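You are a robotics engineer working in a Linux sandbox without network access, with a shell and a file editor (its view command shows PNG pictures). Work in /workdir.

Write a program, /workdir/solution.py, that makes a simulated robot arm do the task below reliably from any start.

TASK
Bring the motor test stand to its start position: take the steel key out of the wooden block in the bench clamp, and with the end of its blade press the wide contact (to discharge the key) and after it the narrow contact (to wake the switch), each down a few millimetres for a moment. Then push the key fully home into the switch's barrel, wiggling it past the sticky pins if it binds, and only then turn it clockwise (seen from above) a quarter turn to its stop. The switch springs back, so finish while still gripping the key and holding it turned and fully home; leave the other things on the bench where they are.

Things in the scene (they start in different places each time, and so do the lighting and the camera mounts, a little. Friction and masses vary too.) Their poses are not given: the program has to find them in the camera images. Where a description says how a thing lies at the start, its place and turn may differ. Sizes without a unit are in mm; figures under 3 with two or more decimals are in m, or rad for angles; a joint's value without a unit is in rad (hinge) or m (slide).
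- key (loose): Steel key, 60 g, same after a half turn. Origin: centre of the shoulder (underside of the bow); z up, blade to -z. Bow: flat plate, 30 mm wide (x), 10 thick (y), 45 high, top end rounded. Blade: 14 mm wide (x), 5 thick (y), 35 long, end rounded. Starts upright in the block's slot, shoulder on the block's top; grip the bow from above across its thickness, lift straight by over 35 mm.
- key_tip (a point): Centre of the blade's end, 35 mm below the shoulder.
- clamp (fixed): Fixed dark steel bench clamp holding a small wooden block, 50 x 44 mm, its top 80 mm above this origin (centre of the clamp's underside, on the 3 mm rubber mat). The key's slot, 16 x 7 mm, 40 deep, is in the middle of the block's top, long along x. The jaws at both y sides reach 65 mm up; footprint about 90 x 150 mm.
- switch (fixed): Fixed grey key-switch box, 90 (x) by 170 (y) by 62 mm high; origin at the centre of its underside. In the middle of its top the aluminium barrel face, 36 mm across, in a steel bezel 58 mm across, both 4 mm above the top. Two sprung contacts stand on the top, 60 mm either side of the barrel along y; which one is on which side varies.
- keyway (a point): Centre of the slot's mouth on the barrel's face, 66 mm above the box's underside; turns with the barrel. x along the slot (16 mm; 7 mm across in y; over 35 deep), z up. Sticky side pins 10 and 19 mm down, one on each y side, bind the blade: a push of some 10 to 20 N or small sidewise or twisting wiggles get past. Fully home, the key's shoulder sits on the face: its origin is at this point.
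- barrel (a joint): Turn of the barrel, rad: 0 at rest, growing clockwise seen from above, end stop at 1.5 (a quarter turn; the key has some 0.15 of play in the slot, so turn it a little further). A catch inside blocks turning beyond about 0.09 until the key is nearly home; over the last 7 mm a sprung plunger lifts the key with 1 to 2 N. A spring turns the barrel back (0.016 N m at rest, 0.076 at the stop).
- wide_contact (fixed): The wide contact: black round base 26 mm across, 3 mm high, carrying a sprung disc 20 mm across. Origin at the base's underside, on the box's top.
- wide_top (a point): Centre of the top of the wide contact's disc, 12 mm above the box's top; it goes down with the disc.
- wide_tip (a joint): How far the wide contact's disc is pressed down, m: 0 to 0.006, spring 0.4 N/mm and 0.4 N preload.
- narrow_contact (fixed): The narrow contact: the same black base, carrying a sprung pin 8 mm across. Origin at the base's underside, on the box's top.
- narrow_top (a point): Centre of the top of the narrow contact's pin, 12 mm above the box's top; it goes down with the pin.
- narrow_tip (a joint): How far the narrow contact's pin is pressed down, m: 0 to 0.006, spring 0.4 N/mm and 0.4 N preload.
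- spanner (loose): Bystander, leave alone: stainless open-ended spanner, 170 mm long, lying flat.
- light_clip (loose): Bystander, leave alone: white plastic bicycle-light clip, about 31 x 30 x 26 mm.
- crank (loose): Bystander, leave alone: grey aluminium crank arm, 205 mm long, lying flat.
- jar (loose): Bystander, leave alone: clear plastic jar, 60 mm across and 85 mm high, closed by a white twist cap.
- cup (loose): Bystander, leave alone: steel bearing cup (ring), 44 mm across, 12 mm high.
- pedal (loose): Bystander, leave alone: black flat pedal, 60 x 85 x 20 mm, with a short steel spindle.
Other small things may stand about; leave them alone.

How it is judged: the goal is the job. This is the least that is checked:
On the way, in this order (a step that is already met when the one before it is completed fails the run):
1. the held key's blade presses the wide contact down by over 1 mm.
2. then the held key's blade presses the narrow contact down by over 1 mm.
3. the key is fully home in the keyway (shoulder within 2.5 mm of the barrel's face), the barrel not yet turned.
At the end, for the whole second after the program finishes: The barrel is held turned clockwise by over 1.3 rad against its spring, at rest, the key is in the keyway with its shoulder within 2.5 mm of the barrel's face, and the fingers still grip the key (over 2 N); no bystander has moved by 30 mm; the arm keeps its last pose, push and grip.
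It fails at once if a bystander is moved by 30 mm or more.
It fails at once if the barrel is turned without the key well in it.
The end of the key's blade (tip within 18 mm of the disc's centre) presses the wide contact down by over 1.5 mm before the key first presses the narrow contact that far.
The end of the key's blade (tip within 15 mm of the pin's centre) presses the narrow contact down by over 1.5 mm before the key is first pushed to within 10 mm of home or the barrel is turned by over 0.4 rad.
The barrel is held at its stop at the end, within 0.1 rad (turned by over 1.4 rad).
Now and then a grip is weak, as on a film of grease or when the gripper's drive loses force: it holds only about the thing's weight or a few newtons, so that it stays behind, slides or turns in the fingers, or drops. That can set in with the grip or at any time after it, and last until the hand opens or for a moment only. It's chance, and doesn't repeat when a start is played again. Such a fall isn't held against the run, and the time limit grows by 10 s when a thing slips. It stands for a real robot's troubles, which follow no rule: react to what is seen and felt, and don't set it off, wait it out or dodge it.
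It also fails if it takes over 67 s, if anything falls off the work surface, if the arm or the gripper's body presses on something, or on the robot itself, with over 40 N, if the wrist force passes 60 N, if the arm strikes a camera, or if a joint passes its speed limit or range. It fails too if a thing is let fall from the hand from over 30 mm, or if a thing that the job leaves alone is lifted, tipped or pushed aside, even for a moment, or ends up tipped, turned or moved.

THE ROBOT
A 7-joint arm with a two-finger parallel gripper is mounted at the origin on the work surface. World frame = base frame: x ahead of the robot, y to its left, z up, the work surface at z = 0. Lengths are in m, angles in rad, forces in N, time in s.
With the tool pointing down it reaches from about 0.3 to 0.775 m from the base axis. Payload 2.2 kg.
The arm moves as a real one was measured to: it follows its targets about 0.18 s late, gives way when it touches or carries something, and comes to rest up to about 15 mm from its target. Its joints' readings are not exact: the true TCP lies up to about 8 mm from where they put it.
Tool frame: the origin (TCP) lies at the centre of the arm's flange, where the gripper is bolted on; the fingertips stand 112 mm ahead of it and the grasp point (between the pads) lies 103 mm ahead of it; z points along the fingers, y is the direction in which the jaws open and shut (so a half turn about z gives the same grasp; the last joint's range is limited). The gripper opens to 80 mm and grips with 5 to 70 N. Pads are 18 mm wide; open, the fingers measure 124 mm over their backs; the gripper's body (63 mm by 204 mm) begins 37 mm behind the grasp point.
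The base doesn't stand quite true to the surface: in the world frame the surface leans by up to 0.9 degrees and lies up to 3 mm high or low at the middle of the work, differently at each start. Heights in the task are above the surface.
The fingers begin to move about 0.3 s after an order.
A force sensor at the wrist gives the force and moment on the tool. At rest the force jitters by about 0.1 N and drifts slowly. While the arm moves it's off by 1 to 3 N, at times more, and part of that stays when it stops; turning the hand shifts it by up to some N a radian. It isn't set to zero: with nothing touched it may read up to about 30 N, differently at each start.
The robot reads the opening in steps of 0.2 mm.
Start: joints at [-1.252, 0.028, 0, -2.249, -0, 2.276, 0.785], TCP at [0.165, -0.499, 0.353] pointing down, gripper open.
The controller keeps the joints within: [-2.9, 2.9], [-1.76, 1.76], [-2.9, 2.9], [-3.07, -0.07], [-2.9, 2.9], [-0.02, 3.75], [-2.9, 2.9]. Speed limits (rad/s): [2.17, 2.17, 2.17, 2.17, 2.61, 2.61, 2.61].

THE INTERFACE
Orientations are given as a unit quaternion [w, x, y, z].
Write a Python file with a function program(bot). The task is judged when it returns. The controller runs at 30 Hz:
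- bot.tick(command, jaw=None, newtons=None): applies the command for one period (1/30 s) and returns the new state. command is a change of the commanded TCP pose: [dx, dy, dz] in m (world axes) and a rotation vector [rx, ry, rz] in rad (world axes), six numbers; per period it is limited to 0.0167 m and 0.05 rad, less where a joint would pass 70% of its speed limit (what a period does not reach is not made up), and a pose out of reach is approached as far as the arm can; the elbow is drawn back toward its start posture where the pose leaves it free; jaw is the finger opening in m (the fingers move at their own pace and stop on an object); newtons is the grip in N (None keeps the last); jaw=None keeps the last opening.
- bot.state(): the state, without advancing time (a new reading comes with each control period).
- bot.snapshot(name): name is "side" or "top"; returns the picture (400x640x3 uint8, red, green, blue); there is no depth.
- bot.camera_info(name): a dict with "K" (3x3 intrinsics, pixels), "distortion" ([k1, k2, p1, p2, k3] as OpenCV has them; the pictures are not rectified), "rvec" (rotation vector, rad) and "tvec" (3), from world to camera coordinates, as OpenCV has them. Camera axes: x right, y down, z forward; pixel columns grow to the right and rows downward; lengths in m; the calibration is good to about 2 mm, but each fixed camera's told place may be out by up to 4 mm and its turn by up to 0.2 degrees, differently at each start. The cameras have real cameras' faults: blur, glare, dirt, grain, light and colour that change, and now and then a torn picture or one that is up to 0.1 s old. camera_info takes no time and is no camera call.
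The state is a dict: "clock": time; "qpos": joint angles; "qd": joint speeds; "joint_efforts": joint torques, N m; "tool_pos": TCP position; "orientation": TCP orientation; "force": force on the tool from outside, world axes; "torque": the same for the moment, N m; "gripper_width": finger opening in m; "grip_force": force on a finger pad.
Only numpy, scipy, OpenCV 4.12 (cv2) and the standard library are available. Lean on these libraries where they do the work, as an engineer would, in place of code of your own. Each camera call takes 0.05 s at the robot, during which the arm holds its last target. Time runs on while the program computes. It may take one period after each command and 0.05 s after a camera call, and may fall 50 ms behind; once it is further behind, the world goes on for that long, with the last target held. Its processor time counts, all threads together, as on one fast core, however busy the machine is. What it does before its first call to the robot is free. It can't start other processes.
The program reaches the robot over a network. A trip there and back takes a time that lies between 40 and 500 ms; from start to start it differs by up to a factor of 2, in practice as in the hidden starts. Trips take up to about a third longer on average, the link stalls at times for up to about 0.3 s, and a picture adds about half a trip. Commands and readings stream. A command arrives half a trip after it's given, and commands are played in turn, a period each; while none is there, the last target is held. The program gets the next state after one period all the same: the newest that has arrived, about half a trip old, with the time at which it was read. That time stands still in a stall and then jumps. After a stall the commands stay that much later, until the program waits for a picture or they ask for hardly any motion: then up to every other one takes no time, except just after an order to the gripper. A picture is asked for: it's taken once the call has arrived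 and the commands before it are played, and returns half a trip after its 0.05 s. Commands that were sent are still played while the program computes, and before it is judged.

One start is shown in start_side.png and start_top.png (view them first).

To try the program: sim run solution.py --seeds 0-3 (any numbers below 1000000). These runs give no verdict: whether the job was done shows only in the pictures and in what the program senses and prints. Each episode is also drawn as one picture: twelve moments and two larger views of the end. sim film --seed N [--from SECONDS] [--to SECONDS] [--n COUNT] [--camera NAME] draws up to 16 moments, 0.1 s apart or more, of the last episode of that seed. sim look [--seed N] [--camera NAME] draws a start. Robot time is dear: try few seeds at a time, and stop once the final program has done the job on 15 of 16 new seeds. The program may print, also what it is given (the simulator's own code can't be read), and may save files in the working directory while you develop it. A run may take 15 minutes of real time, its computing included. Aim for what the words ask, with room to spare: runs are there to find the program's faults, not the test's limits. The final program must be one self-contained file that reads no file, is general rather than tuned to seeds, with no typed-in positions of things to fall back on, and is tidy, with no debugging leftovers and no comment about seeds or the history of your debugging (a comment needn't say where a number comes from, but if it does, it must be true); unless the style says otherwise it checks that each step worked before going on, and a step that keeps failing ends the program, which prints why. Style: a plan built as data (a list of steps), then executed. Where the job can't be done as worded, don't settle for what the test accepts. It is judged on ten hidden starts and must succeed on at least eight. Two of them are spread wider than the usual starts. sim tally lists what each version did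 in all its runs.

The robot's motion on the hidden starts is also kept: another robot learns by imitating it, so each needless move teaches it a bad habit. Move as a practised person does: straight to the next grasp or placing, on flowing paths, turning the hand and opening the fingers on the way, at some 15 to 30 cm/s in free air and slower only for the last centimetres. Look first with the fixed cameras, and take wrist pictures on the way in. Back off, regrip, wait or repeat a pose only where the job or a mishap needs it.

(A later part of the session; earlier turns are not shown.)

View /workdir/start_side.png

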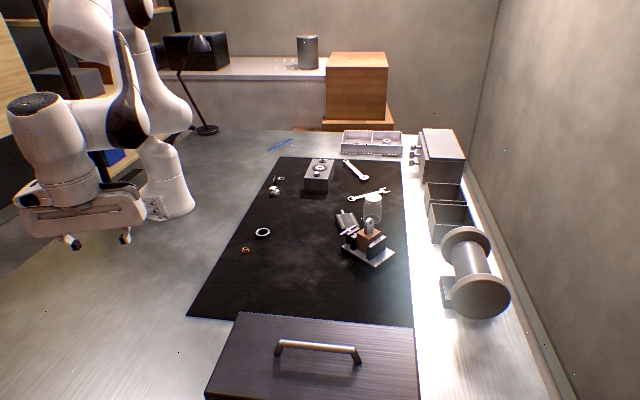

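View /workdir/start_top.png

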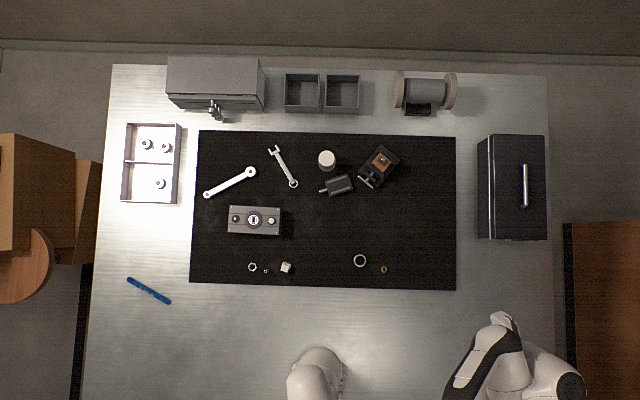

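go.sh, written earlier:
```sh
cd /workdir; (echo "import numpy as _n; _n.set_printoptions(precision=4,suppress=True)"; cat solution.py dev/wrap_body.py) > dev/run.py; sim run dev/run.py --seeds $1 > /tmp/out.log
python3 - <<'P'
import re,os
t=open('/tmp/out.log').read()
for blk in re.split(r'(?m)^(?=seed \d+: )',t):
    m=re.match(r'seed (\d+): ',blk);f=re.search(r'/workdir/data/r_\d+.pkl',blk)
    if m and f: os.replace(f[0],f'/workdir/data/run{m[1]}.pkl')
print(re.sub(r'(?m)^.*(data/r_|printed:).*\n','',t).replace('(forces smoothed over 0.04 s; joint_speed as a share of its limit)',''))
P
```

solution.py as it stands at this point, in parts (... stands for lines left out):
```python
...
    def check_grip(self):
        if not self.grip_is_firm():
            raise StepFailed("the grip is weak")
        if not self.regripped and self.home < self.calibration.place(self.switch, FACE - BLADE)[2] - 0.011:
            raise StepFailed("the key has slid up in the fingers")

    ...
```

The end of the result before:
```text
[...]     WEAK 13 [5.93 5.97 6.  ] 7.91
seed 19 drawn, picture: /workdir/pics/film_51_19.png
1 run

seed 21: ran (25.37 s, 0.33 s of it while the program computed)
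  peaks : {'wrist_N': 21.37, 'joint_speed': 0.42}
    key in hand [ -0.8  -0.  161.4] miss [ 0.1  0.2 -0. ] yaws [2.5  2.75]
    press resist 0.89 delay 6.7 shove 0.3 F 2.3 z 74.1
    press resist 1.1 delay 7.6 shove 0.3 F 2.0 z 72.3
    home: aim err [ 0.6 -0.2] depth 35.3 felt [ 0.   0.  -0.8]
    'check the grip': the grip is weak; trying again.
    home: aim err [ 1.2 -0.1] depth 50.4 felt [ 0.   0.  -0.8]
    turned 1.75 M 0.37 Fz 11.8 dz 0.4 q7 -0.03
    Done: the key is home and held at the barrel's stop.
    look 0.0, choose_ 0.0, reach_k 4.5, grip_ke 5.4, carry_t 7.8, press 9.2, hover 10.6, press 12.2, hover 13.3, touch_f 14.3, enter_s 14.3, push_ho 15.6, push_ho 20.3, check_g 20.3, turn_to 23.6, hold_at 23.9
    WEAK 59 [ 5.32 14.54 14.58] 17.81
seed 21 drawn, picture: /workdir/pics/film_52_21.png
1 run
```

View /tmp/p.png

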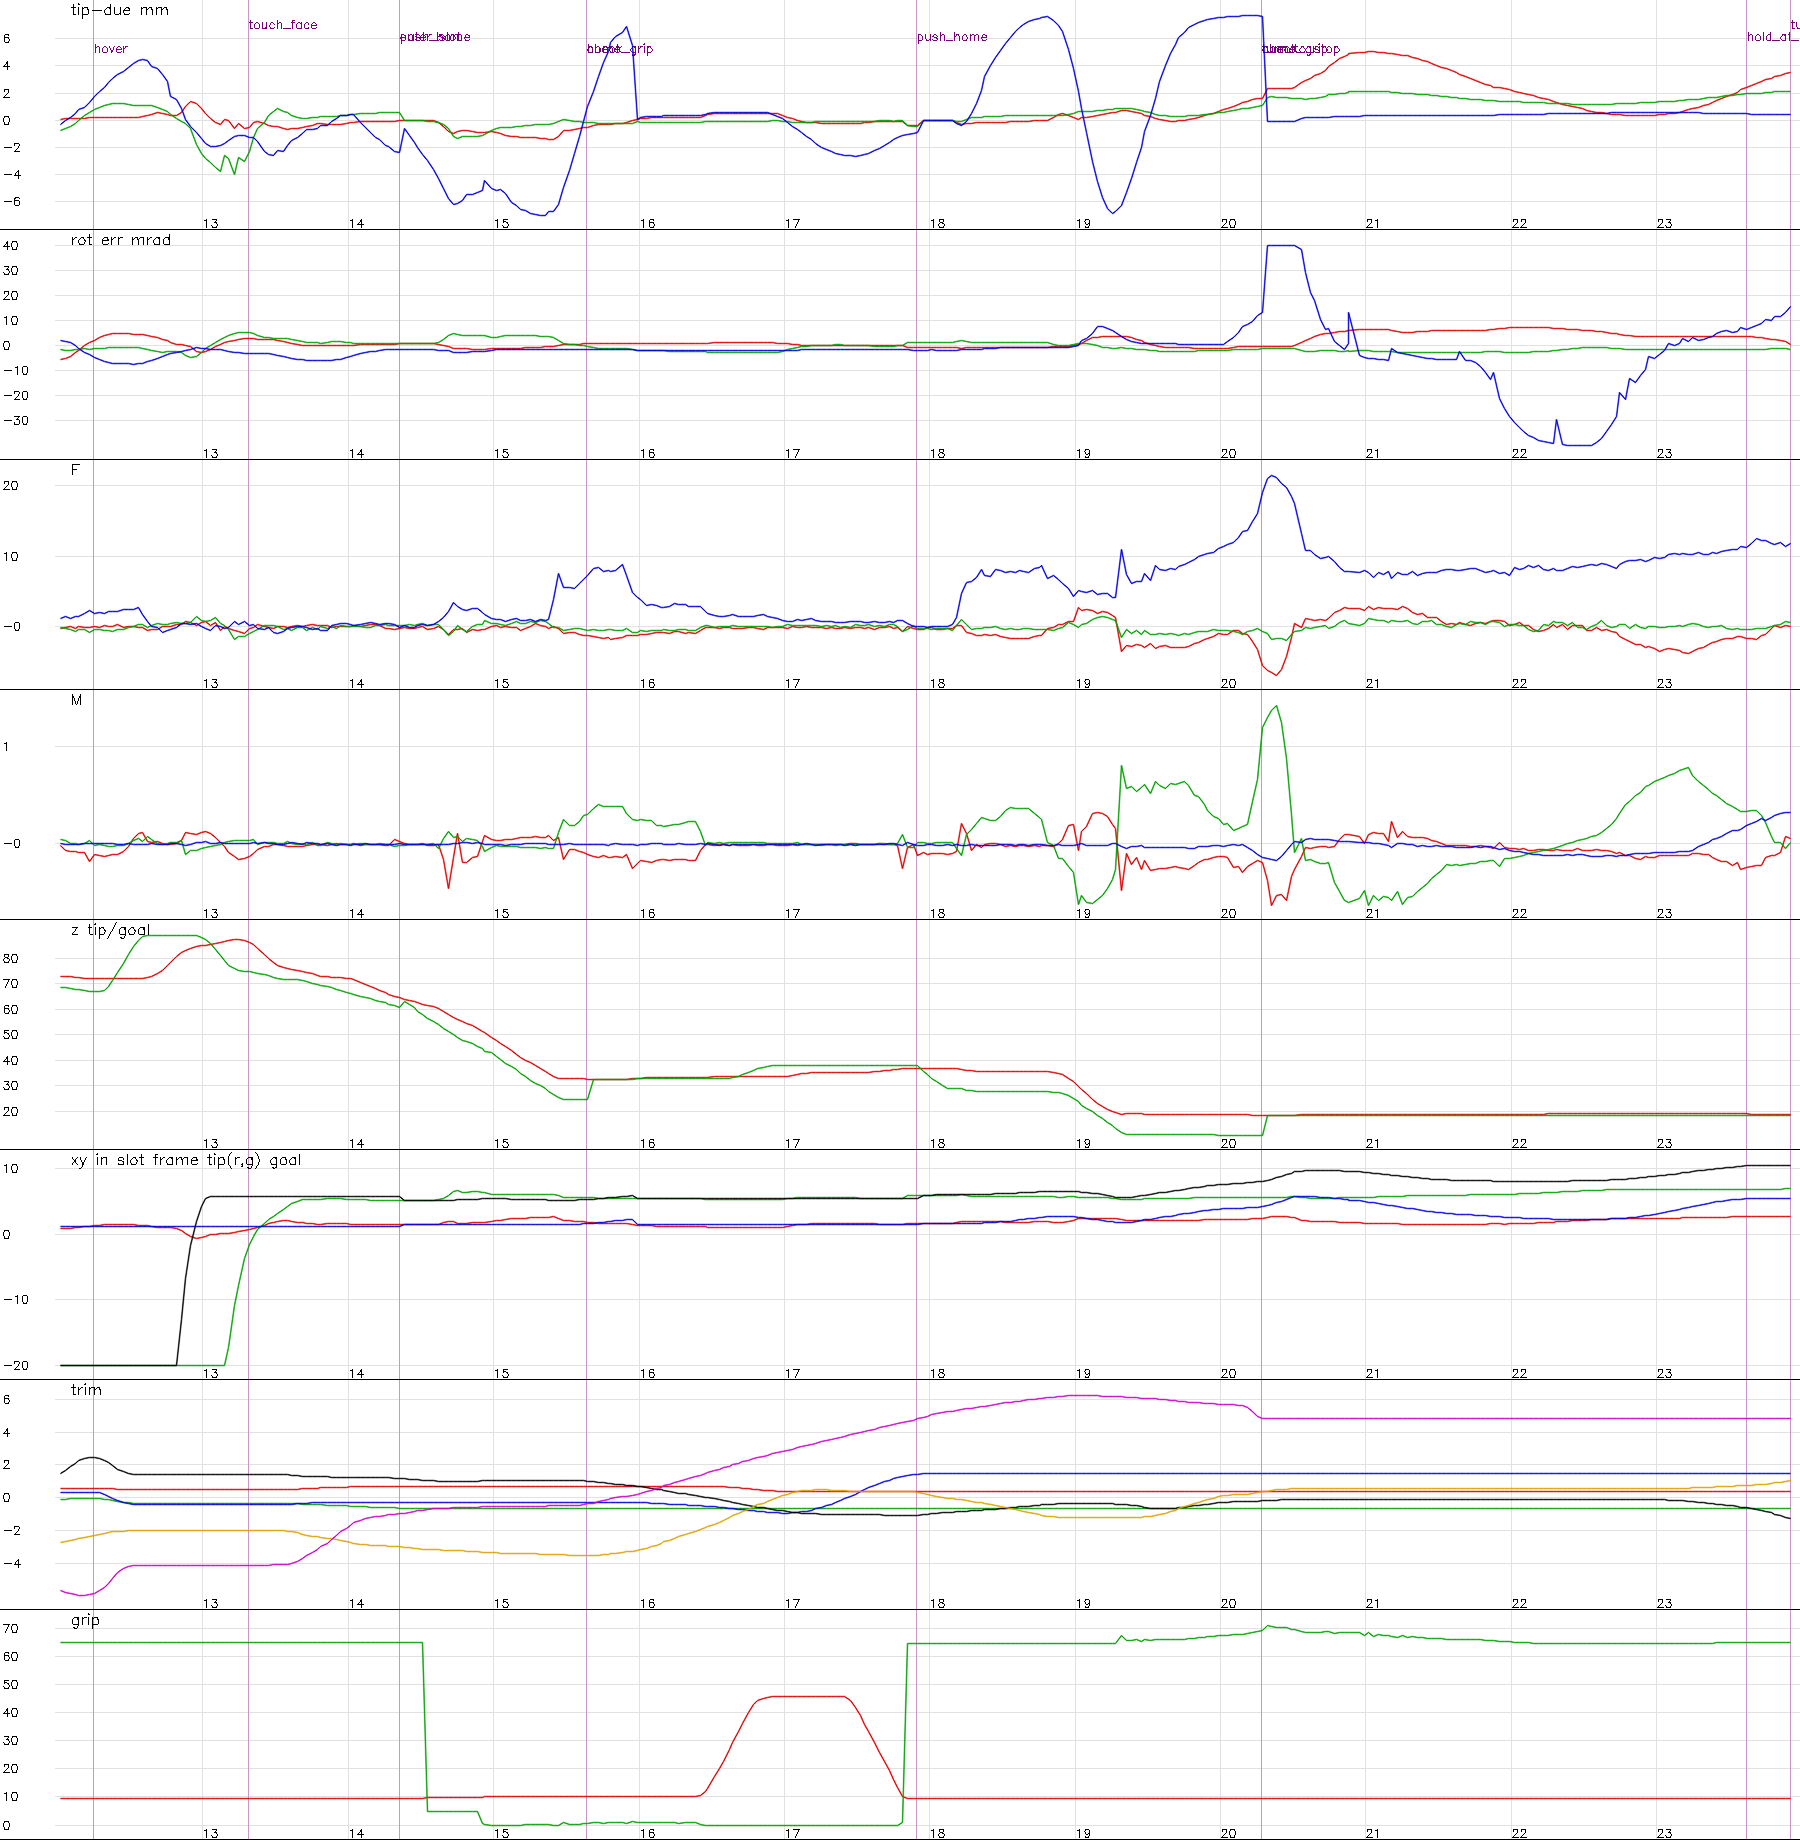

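```bash
cd /workdir; sed -i 's/if not self.regripped and self.home </if self.home </' solution.py; sed -n '1,60p;195,800p' solution.py; awk 'length>120' solution.py
```

```bash
cd /workdir; bash dev/go.sh 21-21 "dict(push_home='loose')"; bash dev/go.sh 6-6; bash dev/go.sh 22-25
```

```text
"""Key switch: take the key, press the wide and the narrow contact, push the key home and turn it.

The top camera finds the clamp and the switch. The grasp, together with a picture of the wrist
taken while the fingers start to close, ties the camera's world to the arm's. The rest is done by
feel. The plan is the list PLAN at the end of the file.
"""
from collections import Counter, deque, namedtuple

import cv2
import numpy as np
from scipy.ndimage import map_coordinates
from scipy.optimize import least_squares
from scipy.spatial.transform import Rotation

DT = 1 / 30
UP = np.array([0.0, 0.0, 1.0])

# The things, m. Heights are above the work surface.
MAT = 0.003
BLOCK_TOP = MAT + 0.080
BOX_TOP = MAT + 0.062
FACE = BOX_TOP + 0.004
CONTACT_TOP = BOX_TOP + 0.012
CONTACT_SPACING = 0.060
CONTACT_STROKE = 0.003                        # how far a contact gives before it feels hard
BLADE = 0.035
BOW_THICKNESS = 0.010
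SLOT_PLAY = 0.001
FULL_TURN = 1.5 + 0.15                        # rad: the barrel's stop and the key's play

# The hand.
GRASP_POINT = 0.103                           # ahead of the flange
GRIP_HEIGHT = 0.025                           # grasp point above the key's shoulder
TIP_IN_HAND = np.array([0.0, 0.0, GRASP_POINT + GRIP_HEIGHT + BLADE])
SENSOR_BEHIND_FLANGE = 0.107
JAW_OPEN = 0.046
GRIP_FORCE, WEAK_GRIP = 65.0, 25.0


class StepFailed(Exception):
    """A step's check did not pass; the plan says how to go on."""


class Bumped(StepFailed):
    """The hand or the key met something where free air was expected."""


class KeyDropped(Exception):
    """The key has fallen where it cannot be gripped upright again."""


def rot2(angle):
    c, s = np.cos(angle), np.sin(angle)
    return np.array([[c, -s], [s, c]])


def axes(yaw):
    """The x and y axes of a frame turned by yaw about the vertical."""
    c, s = np.cos(yaw), np.sin(yaw)
    return np.array([c, s, 0.0]), np.array([-s, c, 0.0])
    """The clamp's (x, y, yaw): its block is found by the wood's colour, its turn by the screw's handle."""
    view = camera.plan_view(image, SEARCH_X, SEARCH_Y, BLOCK_TOP)
    grey = view.mean(2)
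    pale = view[(grey > np.median(grey)) & (view.max(2) < 250)]
    balanced = view / np.median(pale / pale.mean(1, keepdims=True), axis=0)
    warmth = ((balanced[..., 0] - balanced[..., 2]) / (cv2.blur(grey, (3, 3)) + 40)).astype(np.float32)
    ring = template({"wood": disc(0, 0, 26), "key": disc(0, 0, 10)}, {"wood": 1.0, "key": 0.3}, 0, 16)
    scores = (cv2.matchTemplate(warmth, ring, cv2.TM_CCOEFF)
              * cv2.matchTemplate(warmth, ring, cv2.TM_CCOEFF_NORMED).clip(0) ** 2)
    col, row = cv2.minMaxLoc(scores)[3]
    around = CELL * np.arange(-35, 36)
    xs, ys = SEARCH_X[row + 16] + around, SEARCH_Y[col + 16] + around
    near = camera.plan_view(image.mean(2), xs, ys, 0.06)
    yaw = best_match(near, xs, ys, CLAMP_MODEL, CLAMP_SHADES, np.radians(range(0, 360, 6)), 31)[2]
    quality, pose = fit_model(camera, image, CLAMP_MODEL, np.array([xs[35], ys[35], yaw]), (0.05, 0.092))
    if quality < 0.4:
        raise StepFailed("the clamp is not to be seen")
    return pose


def find_rim(image, rim):
    """How many pixels a dark disc in a light ring lies from its expected outline; None if unclear."""
    grey = image.astype(np.float32).mean(2)
    normals = rim - rim.mean(0)
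    normals /= np.linalg.norm(normals, axis=1, keepdims=True)

    def sample(pixels):
        return map_coordinates(grey, [pixels[..., 1], pixels[..., 0]], order=1)

    shifts = np.mgrid[-7:7.1:0.5, -7:7.1:0.5].reshape(2, -1).T[:, None]
    contrast = sample(rim + shifts + normals) - sample(rim + shifts - normals)
    shift = shifts[np.sqrt(contrast.clip(0)).mean(1).argmax(), 0]
    across = np.arange(-3, 3.01, 0.25)
    profiles = sample((rim + shift)[:, None] + normals[:, None] * across[:, None])
    weights = np.gradient(profiles, axis=1).clip(0) ** 3
    edges = weights @ across / (weights.sum(1) + 1e-9)
    fit = least_squares(lambda p: normals @ p[:2] + p[2] - edges, np.zeros(3), loss="soft_l1", f_scale=0.25)
    clear = weights.any() and np.median(np.abs(fit.fun)) < 0.4 and abs(fit.x[2]) < 0.7
    return shift + fit.x[:2] if clear else None


# ---------------------------------------------------------------- the arm's model

# Modified Denavit-Hartenberg table: a, d, alpha.
LINKS = [(0, 0.333, 0), (0, 0, -np.pi / 2), (0, 0.316, np.pi / 2), (0.0825, 0, np.pi / 2),
         (-0.0825, 0.384, -np.pi / 2), (0, 0, np.pi / 2), (0.088, 0, np.pi / 2)]
FLANGE, FLANGE_TURN = 0.107, Rotation.from_euler("z", -np.pi / 4)
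LAST_JOINT_LIMIT = 2.9

# The dark round cap on top of the wrist, in the sixth link's frame.
CAP_CENTRE, CAP_TILT, CAP_RADIUS = np.array([0.0872, 0.0733, 0.0027]), 0.25, 0.034

# How the arm follows its commands, and how its joints bend under its weight unseen by their readings.
JOINT_STIFFNESS, TOOL_STIFFNESS = np.diag([40.0, 30, 50, 25, 35, 25, 10]), np.diag([400.0] * 3 + [15] * 3)
JOINT_DAMPING, TOOL_DAMPING = np.diag([4.0, 6, 5, 5, 3, 2, 1]), np.diag([37.0] * 3 + [2] * 3)
JOINT_FRICTION = np.array([0.5, 1.05, 0.35, 0.9, 0.8, 0.52, 0.45])
MOVING_MASSES = {3: 5.0, 4: 5.2, 6: 1.0}      # kg, at the origins of these links
WEIGHING_MASSES = {2: 3.0, 3: 4.0, 4: 3.5, 6: 3.0}
SAG = np.array([0, 0.05, 0, 0.37, 0, 1.2, 0]) / 1000                  # rad / (N m)
UNCARRIED_WEIGHT, UNCARRIED_AT = 2.3, np.array([-0.05, 0.0, 0.0])     # N; m in the hand
LAG = 0.11                                    # s
DELAYS = np.arange(3, 16)                     # periods that a command may take to show in the readings


def link_frames(q):
    frame, frames = np.eye(4), []
    for (a, d, alpha), angle in zip(LINKS, q):
        ca, sa, c, s = np.cos(alpha), np.sin(alpha), np.cos(angle), np.sin(angle)
        frame = frame @ [[c, -s, 0, a], [s * ca, c * ca, -sa, -sa * d], [s * sa, c * sa, ca, ca * d], [0, 0, 0, 1]]
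        frames.append(frame)
    return np.array(frames)


def flange_pose(frames):
    return frames[6, :3, 3] + FLANGE * frames[6, :3, 2], Rotation.from_matrix(frames[6, :3, :3]) * FLANGE_TURN


def jacobian(frames, point):
    spins = frames[:, :3, 2]
    return np.vstack([np.cross(spins, point - frames[:, :3, 3]).T, spins.T])


def link_jacobian(frames, link):
    return jacobian(frames, frames[link, :3, 3])[:3] * (np.arange(7) < link)


def inertia(frames):
    moves = {link: link_jacobian(frames, link) for link in MOVING_MASSES}
    return 0.05 * np.eye(7) + sum(mass * moves[link].T @ moves[link] for link, mass in MOVING_MASSES.items())


def sagged(q):
    frames = link_frames(q)
    return q - SAG * sum(9.8 * mass * link_jacobian(frames, link)[2] for link, mass in WEIGHING_MASSES.items())


def cap_rim(frames):
    angles = np.linspace(0, 2 * np.pi, 48, endpoint=False)
    circle = np.c_[np.cos(angles) * np.cos(CAP_TILT), -np.cos(angles) * np.sin(CAP_TILT), np.sin(angles)]
    return (CAP_CENTRE + CAP_RADIUS * circle) @ frames[5, :3, :3].T + frames[5, :3, 3]


class Calibration:
    """The small errors of the joints' readings, of the top camera's pose and of the surface's height."""

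    SPREAD = np.r_[[0.0022] * 4, [0.0012] * 3, [0.0025] * 3, [0.0012] * 3, 0.0017, 0.006, 0.006]
    WORK_MIDDLE = np.array([0.55, 0.0])

    def __init__(self, camera, errors=np.zeros(16)):
        self.camera = camera
        self.joints, self.camera_shift, self.camera_turn, self.surface = np.split(errors * self.SPREAD, [7, 10, 13])

    def meet(self, ray, z):
        """Where one of the camera's rays truly meets the level z."""
        ray, centre = Rotation.from_rotvec(self.camera_turn).apply(ray), self.camera.centre + self.camera_shift
        return centre + ray * (z - centre[2]) / ray[2]

    def place(self, pose, height):
        """The true point at a height above the surface, on the axis of a fixture seen at pose."""
        surface = self.surface @ np.r_[1, pose[:2] - self.WORK_MIDDLE]
        seen = self.meet(np.r_[pose[:2], CONTACT_TOP] - self.camera.centre, CONTACT_TOP + surface)
        return np.r_[seen[:2], height + surface]

    def refitted(self, clamp, grip_q, grip_tip, cap_q, cap_pixel):
        """The likeliest errors, given that the jaws are centred on the key and where the cap was seen."""
        def residual(errors):
            guess = Calibration(self.camera, errors)
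            position, turn = flange_pose(link_frames(grip_q + guess.joints))
            miss = position + turn.apply(grip_tip) - guess.place(clamp, BLOCK_TOP - BLADE)
            parts = [errors, miss @ turn.apply([0, 1, 0]) / 0.001]
            if cap_pixel is not None:
                cap = cap_rim(link_frames(cap_q + guess.joints)).mean(0)
                parts.append((cap - guess.meet(self.camera.rays(cap_pixel)[0], cap[2]))[:2] / 0.0005)
            return np.hstack(parts)

        return Calibration(self.camera, least_squares(residual, np.zeros(16), method="lm", ftol=1e-2, xtol=1e-2).x)


# ---------------------------------------------------------------- moving

def pointing_down(yaw):
    return Rotation.from_euler("xz", [np.pi, yaw])


def stroke(t, duration, ramp=0.6):
    """The share of a stroke done at time t: it gathers speed smoothly, cruises and slows down."""
    ramp = min(ramp, duration / 2)

    def run_up(t):
        u = np.clip(t / ramp, 0, 1)
        return ramp * (u - np.sin(np.pi * u) / np.pi) / 2 + max(t - ramp, 0)

    return (run_up(t) - run_up(t - duration + ramp)) / (duration - ramp)


class Arm:
    """Steers the point where the held key's tip is, the hand pointing down.

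    The goal is (x, y, z, yaw). The arm is soft and its joints stick, so the commanded pose leads the
    goal by the give that inertia, friction and a wanted push will cause, plus an integrated trim.
    """

    TRIM_LIMIT = np.array([0.008] * 3 + [0.015] * 3)

    def __init__(self, bot):
        self.bot = bot
        self.joint_errors = np.zeros(7)
        self.tip_in_hand = TIP_IN_HAND
        self.wrenches, self.zero = deque(maxlen=30), np.zeros(6)
        self.trim, self.friction = np.zeros(6), np.zeros(7)
        self.delay = 5.0
        self.watch = None
        self.state = {"clock": -1.0}
        self.read(bot.state())
        self.commanded = self.told
        self.set_goal(np.r_[self.tip, np.arctan2(*self.turn.apply([1, 0, 0])[1::-1])])

    def read(self, state):
        self.fresh, self.state = state["clock"] > self.state["clock"], state
        self.told = np.array(state["tool_pos"]), Rotation.from_quat(state["orientation"], scalar_first=True)
        self.q = sagged(np.array(state["qpos"]))
        self.frames = link_frames(self.q + self.joint_errors)
        self.flange, self.turn = flange_pose(self.frames)
        self.tip = self.flange + self.turn.apply(self.tip_in_hand)
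        if self.fresh:
            self.wrenches.append(np.r_[state["force"], state["torque"]])

    def set_goal(self, goal):
        self.goal = np.array(goal, float)
        self.expected = deque([self.goal] * (DELAYS[-1] + 1), maxlen=int(DELAYS[-1]) + 1)

    @property
    def due(self):
        """Where the newest reading should show the tip."""
        return self.expected[-1 - round(self.delay)]

    @property
    def yaw(self):
        return self.goal[3] + (self.turn * pointing_down(self.goal[3]).inv()).as_rotvec()[2]

    @property
    def off_aim(self):
        return np.linalg.norm(self.goal[:2] - self.tip[:2])

    def wrench(self, ticks=3):
        return np.mean(list(self.wrenches)[-ticks:], axis=0) - self.zero

    def tare(self, ticks=5):
        self.zero = np.median(list(self.wrenches)[-ticks:], axis=0)

    def side_force(self):
        """The level force on the key's blade, taken from the moment, which is the quieter signal."""
        moment = self.wrench()[3:]
        return np.array([-moment[1], moment[0], 0]) / (SENSOR_BEHIND_FLANGE + self.tip_in_hand[2])

    def lead(self, error, rate, push):
        """How far the command must be from the goal for the arm to make the torques it needs."""
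        at_tip, at_flange = jacobian(self.frames, self.tip), jacobian(self.frames, self.flange)
        to_joints = np.linalg.pinv(at_tip)
        stiffness = at_flange.T @ TOOL_STIFFNESS @ at_flange + JOINT_STIFFNESS
        damping = at_flange.T @ TOOL_DAMPING @ at_flange + JOINT_DAMPING

        ahead = np.insert(self.goal - self.expected[-1] + 0.15 * rate - [0, 0, 0.0003 * push, 0], 3, [0, 0])
        self.friction += 0.5 * (JOINT_FRICTION * np.tanh(to_joints @ (error + ahead) / 0.003) - self.friction)
        path = np.insert(np.array(self.expected)[-3:], [3, 3], 0, axis=1) @ to_joints.T
        torque = (inertia(self.frames) @ np.diff(path, 2, axis=0)[0] / DT ** 2
                  + (damping - LAG * stiffness) @ (path[2] - path[1]) / DT
                  + UNCARRIED_WEIGHT * jacobian(self.frames, self.flange + self.turn.apply(UNCARRIED_AT))[2]
                  + self.friction - push * at_tip[2])
        return at_tip @ np.linalg.solve(stiffness, torque) + self.trim

    def step(self, goal=None, push=0.0, hold=(1, 1, 1, 1), jaw=None):
        """One period. push is a downward force; hold says which of the goal's parts are servoed."""
        goal = self.goal if goal is None else np.array(goal, float)
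        rate, self.goal = (goal - self.goal) / DT, goal
        self.expected.append(self.expected[-1] + (goal - self.expected[-1]) * DT / (LAG + DT))
        speed = np.linalg.norm(jacobian(self.frames, self.tip)[:3] @ self.state["qd"])
        if self.fresh and speed > 0.08 and not push:
            misses = np.linalg.norm(np.array(self.expected)[-1 - DELAYS, :3] - self.tip, axis=1)
            self.delay += 0.2 * (DELAYS[misses.argmin()] - self.delay)
        due = self.due
        error = np.r_[due[:3] - self.tip, (pointing_down(due[3]) * self.turn.inv()).as_rotvec()]
        error *= np.insert(hold, 3, [1, 1])
        lead = self.lead(error, rate, push)

        turn = Rotation.from_rotvec(lead[3:]) * pointing_down(goal[3])
        flange = goal[:3] + lead[:3] - turn.apply(self.tip_in_hand)
        shift = flange + self.told[0] - self.flange - self.commanded[0]
        spin = (self.told[1] * self.turn.inv() * turn * self.commanded[1].inv()).as_rotvec()
        shift *= 0.016 / max(0.016, np.linalg.norm(shift))
        spin *= 0.049 / max(0.049, np.linalg.norm(spin))
        self.commanded = self.commanded[0] + shift, Rotation.from_rotvec(spin) * self.commanded[1]
        self.read(self.bot.tick(np.r_[shift, spin], jaw, None if jaw is None else GRIP_FORCE))

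        if self.fresh:
            calm = np.exp(-np.sum(((goal - due) / [0.005, 0.005, 0.010, 0.04]) ** 2) - (speed / 0.03) ** 2)
            self.trim += 1.5 * DT * calm * np.clip(error, -self.TRIM_LIMIT / 2, self.TRIM_LIMIT / 2)
            self.trim = np.clip(self.trim, -self.TRIM_LIMIT, self.TRIM_LIMIT)
        if self.watch:
            self.watch()

    def creep(self, velocity, **options):
        """One period of slow motion, which pauses while the readings are stalled."""
        self.step(self.goal + np.asarray(velocity) * DT * self.fresh, **options)
< truncated lines 325-348 >
...step(point, jaw=jaw)
            if t > fall_at + 0.5 * fall and self.wrench()[2] + self.zero[2] - np.median(self.wrenches, 0)[2] > 8:
                self.set_goal(np.r_[self.tip, goal[3]])
                raise Bumped("something is in the way")


# ---------------------------------------------------------------- the job

YIELD_DOWN = (1, 1, 0, 1)
YIELD_SIDEWAYS = (0, 0, 1, 1)
YIELD_ALL = (0, 0, 0, 1)

# Offsets from the aim, in mm along and across the blade: where to try again after missing a
# contact, and the corners of the path over the barrel's face.
CONTACT_SEARCH = [(0, 4), (0, -4), (6, 0), (-6, 0), (6, 5), (-6, -5), (6, -5), (-6, 5), (12, 0), (-12, 0)]
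SLOT_SEARCH = [(0, 2.5), (0, -4), (0, 7), (5, 7), (5, -8), (-5, -8), (-5, 7), (-10, 7), (-10, -8), (10, -8), (10, 7)]


class Job:
    """What is known about the scene, and the actions that the plan is made of."""

    def __init__(self, bot):
        self.bot, self.arm = bot, Arm(bot)
        self.calibration = Calibration(Camera(bot.camera_info("top")))
        self.felt = np.zeros(3)               # correction to the switch's place, learnt by touch
        self.contacts_pressed = 0
        self.regripped = False

    def on_switch(self, along, height):
        return self.calibration.place(self.switch, height) + along * axes(self.switch[2])[1] + self.felt

    def seat(self):
        return self.calibration.place(self.clamp, BLOCK_TOP - BLADE)

    def beside(self, offset_mm):
        return np.asarray(offset_mm) @ axes(self.slot_yaw) / 1000

    def grip_is_firm(self):
        state = self.arm.state
        return abs(state["gripper_width"] - BOW_THICKNESS) < 0.002 and state["grip_force"] > WEAK_GRIP

    def watch_key(self):
        """Notices the key leaving the fingers, or a weak grip while the blade is still in the block."""
        arm, seat = self.arm, self.seat()
        over_block = np.linalg.norm((arm.tip - seat)[:2]) < 0.02
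        if arm.state["gripper_width"] < BOW_THICKNESS - 0.003:
            if over_block:
                raise StepFailed("the key stayed behind in the block")
            raise KeyDropped("the key fell out of the fingers")
        if over_block and arm.goal[2] < seat[2] + BLADE - 0.007 and not self.grip_is_firm():
            raise StepFailed("the grip is weak")

    # Seeing

    def look(self):
        camera = self.calibration.camera
        image = np.mean([self.bot.snapshot("top") for _ in range(2)], axis=0).astype(np.float32)
        self.switch, self.clamp = find_switch(camera, image), find_clamp(camera, image)

    def choose_yaws(self):
        """Of the half turns that the last joint allows, takes those with the least turning."""
        def allowed(pose, turn):
            yaws = pose[2] + np.pi * np.arange(-4, 4)
            joint = np.arctan2(pose[1], pose[0]) - yaws + np.pi / 4
            return yaws[(joint > 0.1 - LAST_JOINT_LIMIT) & (joint + turn < LAST_JOINT_LIMIT - 0.1)]

        pairs = [(a, b) for a in allowed(self.clamp, 0) for b in allowed(self.switch, FULL_TURN + 0.15)]
        self.grasp_yaw, self.slot_yaw = min(pairs, key=lambda p: abs(p[0] - self.arm.goal[3]) + 2 * abs(p[1] - p[0]))

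    def see_cap(self):
        image = self.bot.snapshot("top")
        self.arm.read(self.bot.state())
        rim = self.calibration.camera.project(cap_rim(self.arm.frames))
        shift = find_rim(image, rim)
        return self.arm.q, None if shift is None else rim.mean(0) + shift

    # Taking the key

    def reach_key(self):
        arm, seat = self.arm, self.seat()
        above_key = np.linalg.norm((arm.goal[:3] - seat)[:2]) < 0.008
        over = arm.goal[2] if above_key else seat[2] + 0.06
        arm.travel(np.r_[seat, self.grasp_yaw], over, jaw=JAW_OPEN)
        for _ in range(45):
            if arm.off_aim < 0.003 and abs(arm.tip[2] - seat[2]) < 0.004:
                return
            arm.step()
        raise StepFailed("the hand does not get to the key")

    def close_fingers(self):
        for _ in range(45):
            self.arm.step(hold=YIELD_SIDEWAYS, jaw=0.0)
            if self.grip_is_firm():
                break
        for _ in range(2):
            self.arm.step(hold=YIELD_SIDEWAYS)
        if not self.grip_is_firm():
            raise StepFailed("no firm grip on the key")

    def open_fingers(self):
        self.arm.watch = None
        for _ in range(45):
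            self.arm.step(hold=YIELD_SIDEWAYS, jaw=JAW_OPEN)
            if self.arm.state["gripper_width"] > 0.02:
                return
        raise StepFailed("the fingers do not open")

    def grip_key(self):
        arm = self.arm
        arm.step(jaw=0.0)
        cap = self.see_cap()
        arm.step()
        arm.tare(3)
        self.close_fingers()

        # A side force means that the blade leans on one wall of the block's slot.
        across = axes(self.grasp_yaw)[1]
        to_middle = across * SLOT_PLAY * np.clip(arm.side_force() @ across, -1, 1)
        grip_tip = TIP_IN_HAND + arm.turn.inv().apply(to_middle)
        self.calibration = self.calibration.refitted(self.clamp, arm.q, grip_tip, *cap)
        arm.joint_errors = self.calibration.joints
        arm.read(arm.state)
        arm.tip_in_hand = arm.turn.inv().apply(self.seat() - arm.flange) * [1, 0, 1]
        arm.read(arm.state)
        arm.set_goal(np.r_[arm.tip + to_middle, self.grasp_yaw])
        arm.watch = self.watch_key

    def carry_to_switch(self):
        self.hover(CONTACT_SPACING, CONTACT_TOP, 0.013, over=BLOCK_TOP + 0.035, straight=0.64)

    # Pressing the contacts

    def hover(self, along, height, gap, over=None, aside=(0, 0), straight=0.7):
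        """Takes the tip to a gap above a point of the switch. A bump shows that the key has slid down."""
        for _ in range(3):
            point = self.on_switch(along, height) + self.beside(aside)
            clear = self.on_switch(0, CONTACT_TOP)[2] + 0.013
            try:
                return self.arm.travel(np.r_[point + gap * UP, self.slot_yaw], over or clear, straight)
            except Bumped:
                self.felt[2] += self.arm.tip[2] + CONTACT_STROKE - point[2]
                over = None
        raise StepFailed("something is in the way over the switch")

    def start_descent(self, speed, tolerance):
        """Sinks through the first free millimetres, lets the aim settle and zeroes the force."""
        arm = self.arm
        start = arm.goal[2]
        for _ in range(45):
            aimed = arm.off_aim < tolerance
            if aimed and arm.tip[2] < start - 0.002:
                break
            arm.creep([0, 0, -speed * (arm.goal[2] > start - (0.007 if aimed else 0.003)), 0])
        arm.tare()

    def press_down(self, speed):
        """Sinks until something is firmly pressed.

        Returns the force met in the last millimetres before that, and the greatest side force on the way.
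        """
        arm = self.arm
        floor, firm, shove, trace = arm.goal[2] - 0.05, 0, np.zeros(3), []
        while firm < 2:
            if arm.goal[2] < floor:
                raise StepFailed("the key touches nothing")
            force = arm.wrench()[2]
            arm.creep([0, 0, -(speed if force < 0.7 else 0.008), 0], hold=YIELD_DOWN if force < 1.2 else YIELD_ALL)
            if arm.fresh:
                trace.append((arm.tip[2], arm.wrench(1)[2]))
                firm = firm + 1 if arm.wrench(2)[2] > 1.9 else 0
            if force < 1.3:
                shove = max(shove, arm.side_force(), key=np.linalg.norm)
        heights, forces = (np.array(trace) - [arm.tip[2], 0]).T
        free = np.median(np.r_[0, 0, forces[heights > CONTACT_STROKE + 0.0005]])
        last = forces[(heights > 0.0006) & (heights < 0.0022)]
        return (np.median(last) - min(free, 0.4) if len(last) else 0.0), shove

    def press(self, along, gap, speed, tolerance):
        """Presses the contact below the tip.

        It counts only if something gave way like a spring at the contact's height. A lower spring is
        believed only if it pushes straight up, since sliding off an edge feels springy too.
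        """
        aside, search = np.zeros(2), iter(CONTACT_SEARCH)
        for _ in range(8):
            self.start_descent(speed, tolerance)
            resistance, shove = self.press_down(speed)
            higher = self.arm.tip[2] + CONTACT_STROKE - self.on_switch(along, CONTACT_TOP)[2]
            too_low, shoved = higher < (-0.004 if self.contacts_pressed else -0.009), np.linalg.norm(shove)
            if (resistance > 0.8 and shoved < 0.55) if too_low else resistance > 0.5:
                agrees = self.contacts_pressed and abs(higher) < 0.003
                self.felt += self.beside(aside) + (higher / 2 if agrees else higher) * UP
                self.contacts_pressed += 1
                return
            if not too_low:                   # at a contact's height, but the feel was unclear
                self.felt[2] += max(higher, 0)
            elif shoved > 0.9:                # slid off the contact's edge
                aside = aside - 4 * (axes(self.slot_yaw) @ shove) / shoved
            else:
                aside = np.array(next(search), float)
            self.hover(along, CONTACT_TOP, gap, aside=aside, straight=0.9)
        raise StepFailed("the contact is not to be found")

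    # The keyway

    def touch_face(self):
        """Lowers the tip onto the barrel's face, or straight into the slot."""
        arm = self.arm
        self.face = self.on_switch(0, FACE)[2]
        self.start_descent(0.014, 0.0012)
        for _ in range(90):
            if arm.tip[2] < self.face - 0.003:
                return
            if arm.wrench(2)[2] > 1.5:
                self.face = max(arm.tip[2], self.face - 0.001)
                return
            arm.creep([0, 0, -0.016, 0], hold=YIELD_DOWN)
        raise StepFailed("the key touches nothing")

    def enter_slot(self):
        if self.arm.tip[2] > self.face - 0.003:
            self.slide_into_slot()

    def slide_into_slot(self):
        """Slides the lightly pressed tip over the face until it drops or catches."""
        arm, mouth = self.arm, self.on_switch(0, FACE)
        level, trim = arm.tip[2], arm.trim.copy()
        arm.set_goal(np.r_[arm.tip, self.slot_yaw])
        for offset in SLOT_SEARCH:
            corner = mouth + self.beside(offset)
            heading = (corner - arm.goal[:3]) * [1, 1, 0]
            length = np.linalg.norm(heading) + 1e-9
            heading /= length
            for _ in range(round((length / 0.012 + 1.5) / DT)):
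                if (corner - arm.tip) @ heading < 0.001:
                    break
                speed = 0.012 * ((corner - arm.goal[:3]) @ heading > -0.002)
                arm.creep(np.r_[speed * heading, 0], push=3.5, hold=YIELD_DOWN)
                level = max(level, arm.tip[2])
                dropped = arm.tip[2] < level - 0.0012
                if dropped and level < self.face - 0.003:
                    self.face = level         # the key had slid up in the fingers, not into the slot
                if dropped or np.linalg.norm(arm.side_force()) > 4:
                    arm.trim = trim
                    return
        raise StepFailed("the slot is not to be found")

    def comply(self):
        """The goal, moved a little with the force that the slot's walls put on the blade."""
        return self.arm.goal + np.r_[0.002 * DT * self.arm.fresh * self.arm.side_force().clip(-6, 6), 0]

    def push_home(self):
        """Pushes until the shoulder is on the face; where it binds, pushes harder and wiggles."""
        arm = self.arm
        arm.set_goal(np.r_[arm.tip, self.slot_yaw])
        enough, least_depth = (15, 0.02) if self.regripped else (6.5, BLADE - 0.0025)
        push, stuck_for, depths = 3.0, 0.0, deque(maxlen=5)
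        for tick in range(240):
            if arm.fresh:
                depths.append(self.face - arm.tip[2])
            stuck = len(depths) == depths.maxlen and depths[-1] - depths[0] < 0.0006
            stuck_for = stuck_for + DT if stuck else 0.0
            if stuck and depths[-1] > least_depth and arm.wrench()[2] > enough:
                self.home = arm.tip[2]
                return
            if stuck_for > 3:
                break
            push = min(push + 12 * DT, 18) if stuck else max(push - 25 * DT, 3)
            goal = self.comply()
            goal[2] = max(goal[2] - 0.04 * DT, arm.tip[2] - 0.008)
            goal[3] = self.slot_yaw + 0.06 * np.clip((push - 7) / 4, 0, 1) * np.sin(4 * np.pi * tick * DT)
            arm.step(goal, push=push, hold=YIELD_ALL)
        raise StepFailed("the key does not go home")

    def check_grip(self):
        if not self.grip_is_firm():
            raise StepFailed("the grip is weak")
        if self.home < self.calibration.place(self.switch, FACE - BLADE)[2] - 0.011:
            raise StepFailed("the key has slid up in the fingers")

    def regrip(self):
        """With the key standing in the keyway, turns back, lets go and grips it afresh."""
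        arm = self.arm
        arm.watch = None
        start, duration = arm.goal[3], 0.3 + abs(arm.goal[3] - self.slot_yaw) / 1.1
        for t in np.arange(DT, duration + DT, DT):
            yaw = start + (self.slot_yaw - start) * stroke(t, duration, 0.3)
            arm.step(np.r_[self.comply()[:2], arm.tip[2], yaw], hold=YIELD_ALL)
        arm.set_goal(np.r_[arm.tip, self.slot_yaw])
        self.open_fingers()
        self.face = self.calibration.place(self.switch, FACE)[2]
        start, lift = arm.goal, self.face - BLADE + 0.004 - arm.goal[2]
        for t in np.arange(DT, 0.4 + DT, DT):
            arm.step(start + [0, 0, lift * stroke(t, 0.4), 0])
        self.close_fingers()
        self.regripped = True
        arm.watch = self.watch_key

    def turn_to_stop(self):
        """Turns clockwise, briskly until near the stop, then slowly until the stop is felt."""
        arm = self.arm
        arm.set_goal(np.r_[arm.goal[:2], self.home, arm.goal[3]])
        rest, last_yaw, rate = arm.wrench(5)[5], arm.yaw, 0.0
        for _ in range(240):
            # The sensor's zero drifts as the hand turns, but far less steeply than a stop's moment rises.
            drift, last_yaw = 0.6 * abs(arm.yaw - last_yaw), arm.yaw
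            rest += np.clip(arm.wrench(2)[5] - rest, -drift, drift)
            turned = self.slot_yaw - arm.goal[3]
            if arm.wrench(2)[5] - rest > 0.2 or turned > FULL_TURN + 0.3:
                break
            fastest = 0.4 if self.regripped and turned < 0.5 else 1.2
            rate = min(rate + 4 * DT, np.clip(4 * (FULL_TURN + 0.05 - turned), 0.13, fastest))
            arm.step(self.comply() - [0, 0, 0, rate * DT * arm.fresh], push=8, hold=(0, 0, 0, 0))
            self.check_seated()
        if self.slot_yaw - arm.yaw < FULL_TURN - 0.1:
            raise StepFailed("the barrel is blocked short of its stop")
        self.rest_moment = rest

    def check_seated(self):
```

```text
seed 21: ran (29.64 s, 0.25 s of it while the program computed)
  peaks : {'wrist_N': 20.14, 'joint_speed': 0.43}
    key in hand [ -0.8  -0.  161.5] miss [ 0.1  0.1 -0. ] yaws [2.5  2.75]
    press resist 0.94 delay 5.2 shove 0.2 F 2.8 z 76.0
    press resist 0.85 delay 8.1 shove 0.5 F 2.5 z 74.3
    home: aim err [-3.   0.2] depth 37.7 felt [0.  0.  1.2]
    'check the grip': the grip is weak; trying again.
    home: aim err [-3.  0.] depth 50.0 felt [0.  0.  1.2]
    'check the grip': the key has slid up in the fingers; trying again.
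    home: aim err [-3.6 -0.1] depth 32.9 felt [0.  0.  1.2]
    turned 1.75 M 0.37 Fz 12.1 dz 0.4 q7 -0.02
    Done: the key is home and held at the barrel's stop.
    look 0.0, choose_ 0.0, reach_k 4.5, grip_ke 5.3, carry_t 7.7, press 9.1, hover 10.4, press 12.0, hover 13.0, touch_f 14.6, enter_s 14.6, push_ho 16.1, push_ho 20.8, push_ho 24.5, check_g 24.5, turn_to 27.9, hold_at 28.2
    WEAK 65 [6.47 6.5  6.53] 21.7
seed 21 drawn, picture: /workdir/pics/film_53_21.png
1 run

seed 6: ran (25.93 s, 0.23 s of it while the program computed)
  peaks : {'wrist_N': 12.6, 'joint_speed': 0.43}
    key in hand [  1.4  -0.  162.4] miss [ 0.2 -0.5  0. ] yaws [0.38 2.97]
    'carry the key to the switch': the grip is weak; trying again.
    key in hand [  0.2  -0.  164.7] miss [ 0.1 -0.3  0. ] yaws [0.38 2.97]
    press resist 0.88 delay 5.1 shove 0.2 F 3.9 z 75.6
    press resist 0.79 delay 8.6 shove 0.1 F 3.0 z 75.7
    home: aim err [-1.8 -0.7] depth 34.7 felt [0.  0.  1.7]
    turned 1.75 M 0.37 Fz 13.2 dz -0.3 q7 -0.27
    Done: the key is home and held at the barrel's stop.
    look 0.0, choose_ 0.0, reach_k 3.8, grip_ke 4.9, reach_k 6.3, grip_ke 7.2, carry_t 10.4, press 11.9, hover 13.2, press 16.2, hover 17.2, touch_f 19.2, enter_s 19.2, push_ho 21.4, check_g 21.4, turn_to 24.0, hold_at 24.4
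    WEAK 12 [5.07 5.1  5.13] 5.43
seed 6 drawn, picture: /workdir/pics/film_54_6.png
1 run

seed 22: ran (22.92 s, 0.31 s of it while the program computed)
  peaks : {'wrist_N': 11.78, 'joint_speed': 0.43}
    key in hand [  0.2  -0.  161.5] miss [ 0.1 -0.4  0. ] yaws [0.15 0.33]
    press resist 0.76 delay 9.5 shove 0.3 F 2.4 z 77.1
    press resist 0.83 delay 9.8 shove 0.2 F 2.4 z 76.8
    home: aim err [-0.1  0.9] depth 35.0 felt [0.  0.  2.9]
    turned 1.74 M 0.35 Fz 12.2 dz -0.1 q7 1.60
    Done: the key is home and held at the barrel's stop.
    look 0.0, choose_ 0.0, reach_k 4.7, grip_ke 5.8, carry_t 8.9, press 10.2, hover 11.5, press 13.4, hover 14.5, touch_f 16.3, enter_s 16.3, push_ho 18.3, check_g 18.3, turn_to 21.1, hold_at 21.4
seed 23: ran (21.66 s, 0.28 s of it while the program computed)
  peaks : {'wrist_N': 13.57, 'joint_speed': 0.43}
    key in hand [  0.2  -0.  164.4] miss [-0.1 -0.2 -0. ] yaws [2.79 2.86]
    press resist 1.03 delay 10.0 shove 0.2 F 3.2 z 71.6
    press resist 0.62 delay 10.9 shove 0.5 F 2.1 z 72.7
    home: aim err [-0.9  0.3] depth 34.9 felt [ 0.   0.  -1.9]
    turned 1.74 M 0.40 Fz 13.4 dz -0.1 q7 -0.23
    Done: the key is home and held at the barrel's stop.
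    look 0.0, choose_ 0.0, reach_k 4.7, grip_ke 5.6, carry_t 7.9, press 9.6, hover 10.8, press 12.3, hover 13.4, touch_f 15.2, enter_s 15.2, push_ho 17.2, check_g 17.2, turn_to 19.8, hold_at 20.1
seed 24: ran (21.25 s, 0.24 s of it while the program computed)
  peaks : {'wrist_N': 14.66, 'joint_speed': 0.43}
    key in hand [  0.8  -0.  159.5] miss [ 0.9 -2.   0. ] yaws [ 0.43 -0.42]
    press resist 0.9 delay 4.3 shove 0.3 F 2.6 z 69.1
    press resist 1.22 delay 4.5 shove 0.3 F 2.4 z 70.9
    home: aim err [ 0.5 -1.1] depth 34.8 felt [ 0.   0.  -4.2]
    turned 1.74 M 0.31 Fz 14.2 dz -0.2 q7 2.41
    Done: the key is home and held at the barrel's stop.
    look 0.0, choose_ 0.0, reach_k 4.4, grip_ke 5.3, carry_t 8.6, press 10.2, hover 11.5, press 13.2, hover 14.2, touch_f 15.6, enter_s 15.6, push_ho 17.1, check_g 17.1, turn_to 19.6, hold_at 19.9
seed 25: ran (20.95 s, 0.23 s of it while the program computed)
  peaks : {'wrist_N': 14.41, 'joint_speed': 0.43}
    key in hand [  2.2   0.  163.4] miss [ 0.   0.3 -0. ] yaws [-0.08  0.29]
    press resist 0.84 delay 4.3 shove 0.1 F 2.0 z 72.2
    press resist 1.08 delay 8.8 shove 0.2 F 2.1 z 71.6
    home: aim err [2.2 0.1] depth 35.2 felt [ 0.   0.  -2.2]
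    turned 1.75 M 0.38 Fz 14.3 dz 0.1 q7 2.26
    Done: the key is home and held at the barrel's stop.
    look 0.0, choose_ 0.0, reach_k 3.0, grip_ke 3.9, carry_t 6.4, press 8.3, hover 9.6, press 12.0, hover 13.1, touch_f 14.4, enter_s 14.4, push_ho 16.4, check_g 16.4, turn_to 19.1, hold_at 19.4
seed 22 drawn, picture: /workdir/pics/film_58_22.png
seed 23 drawn, picture: /workdir/pics/film_58_23.png
seed 24 drawn, picture: /workdir/pics/film_58_24.png
seed 25 drawn, picture: /workdir/pics/film_58_25.png
4 run
```

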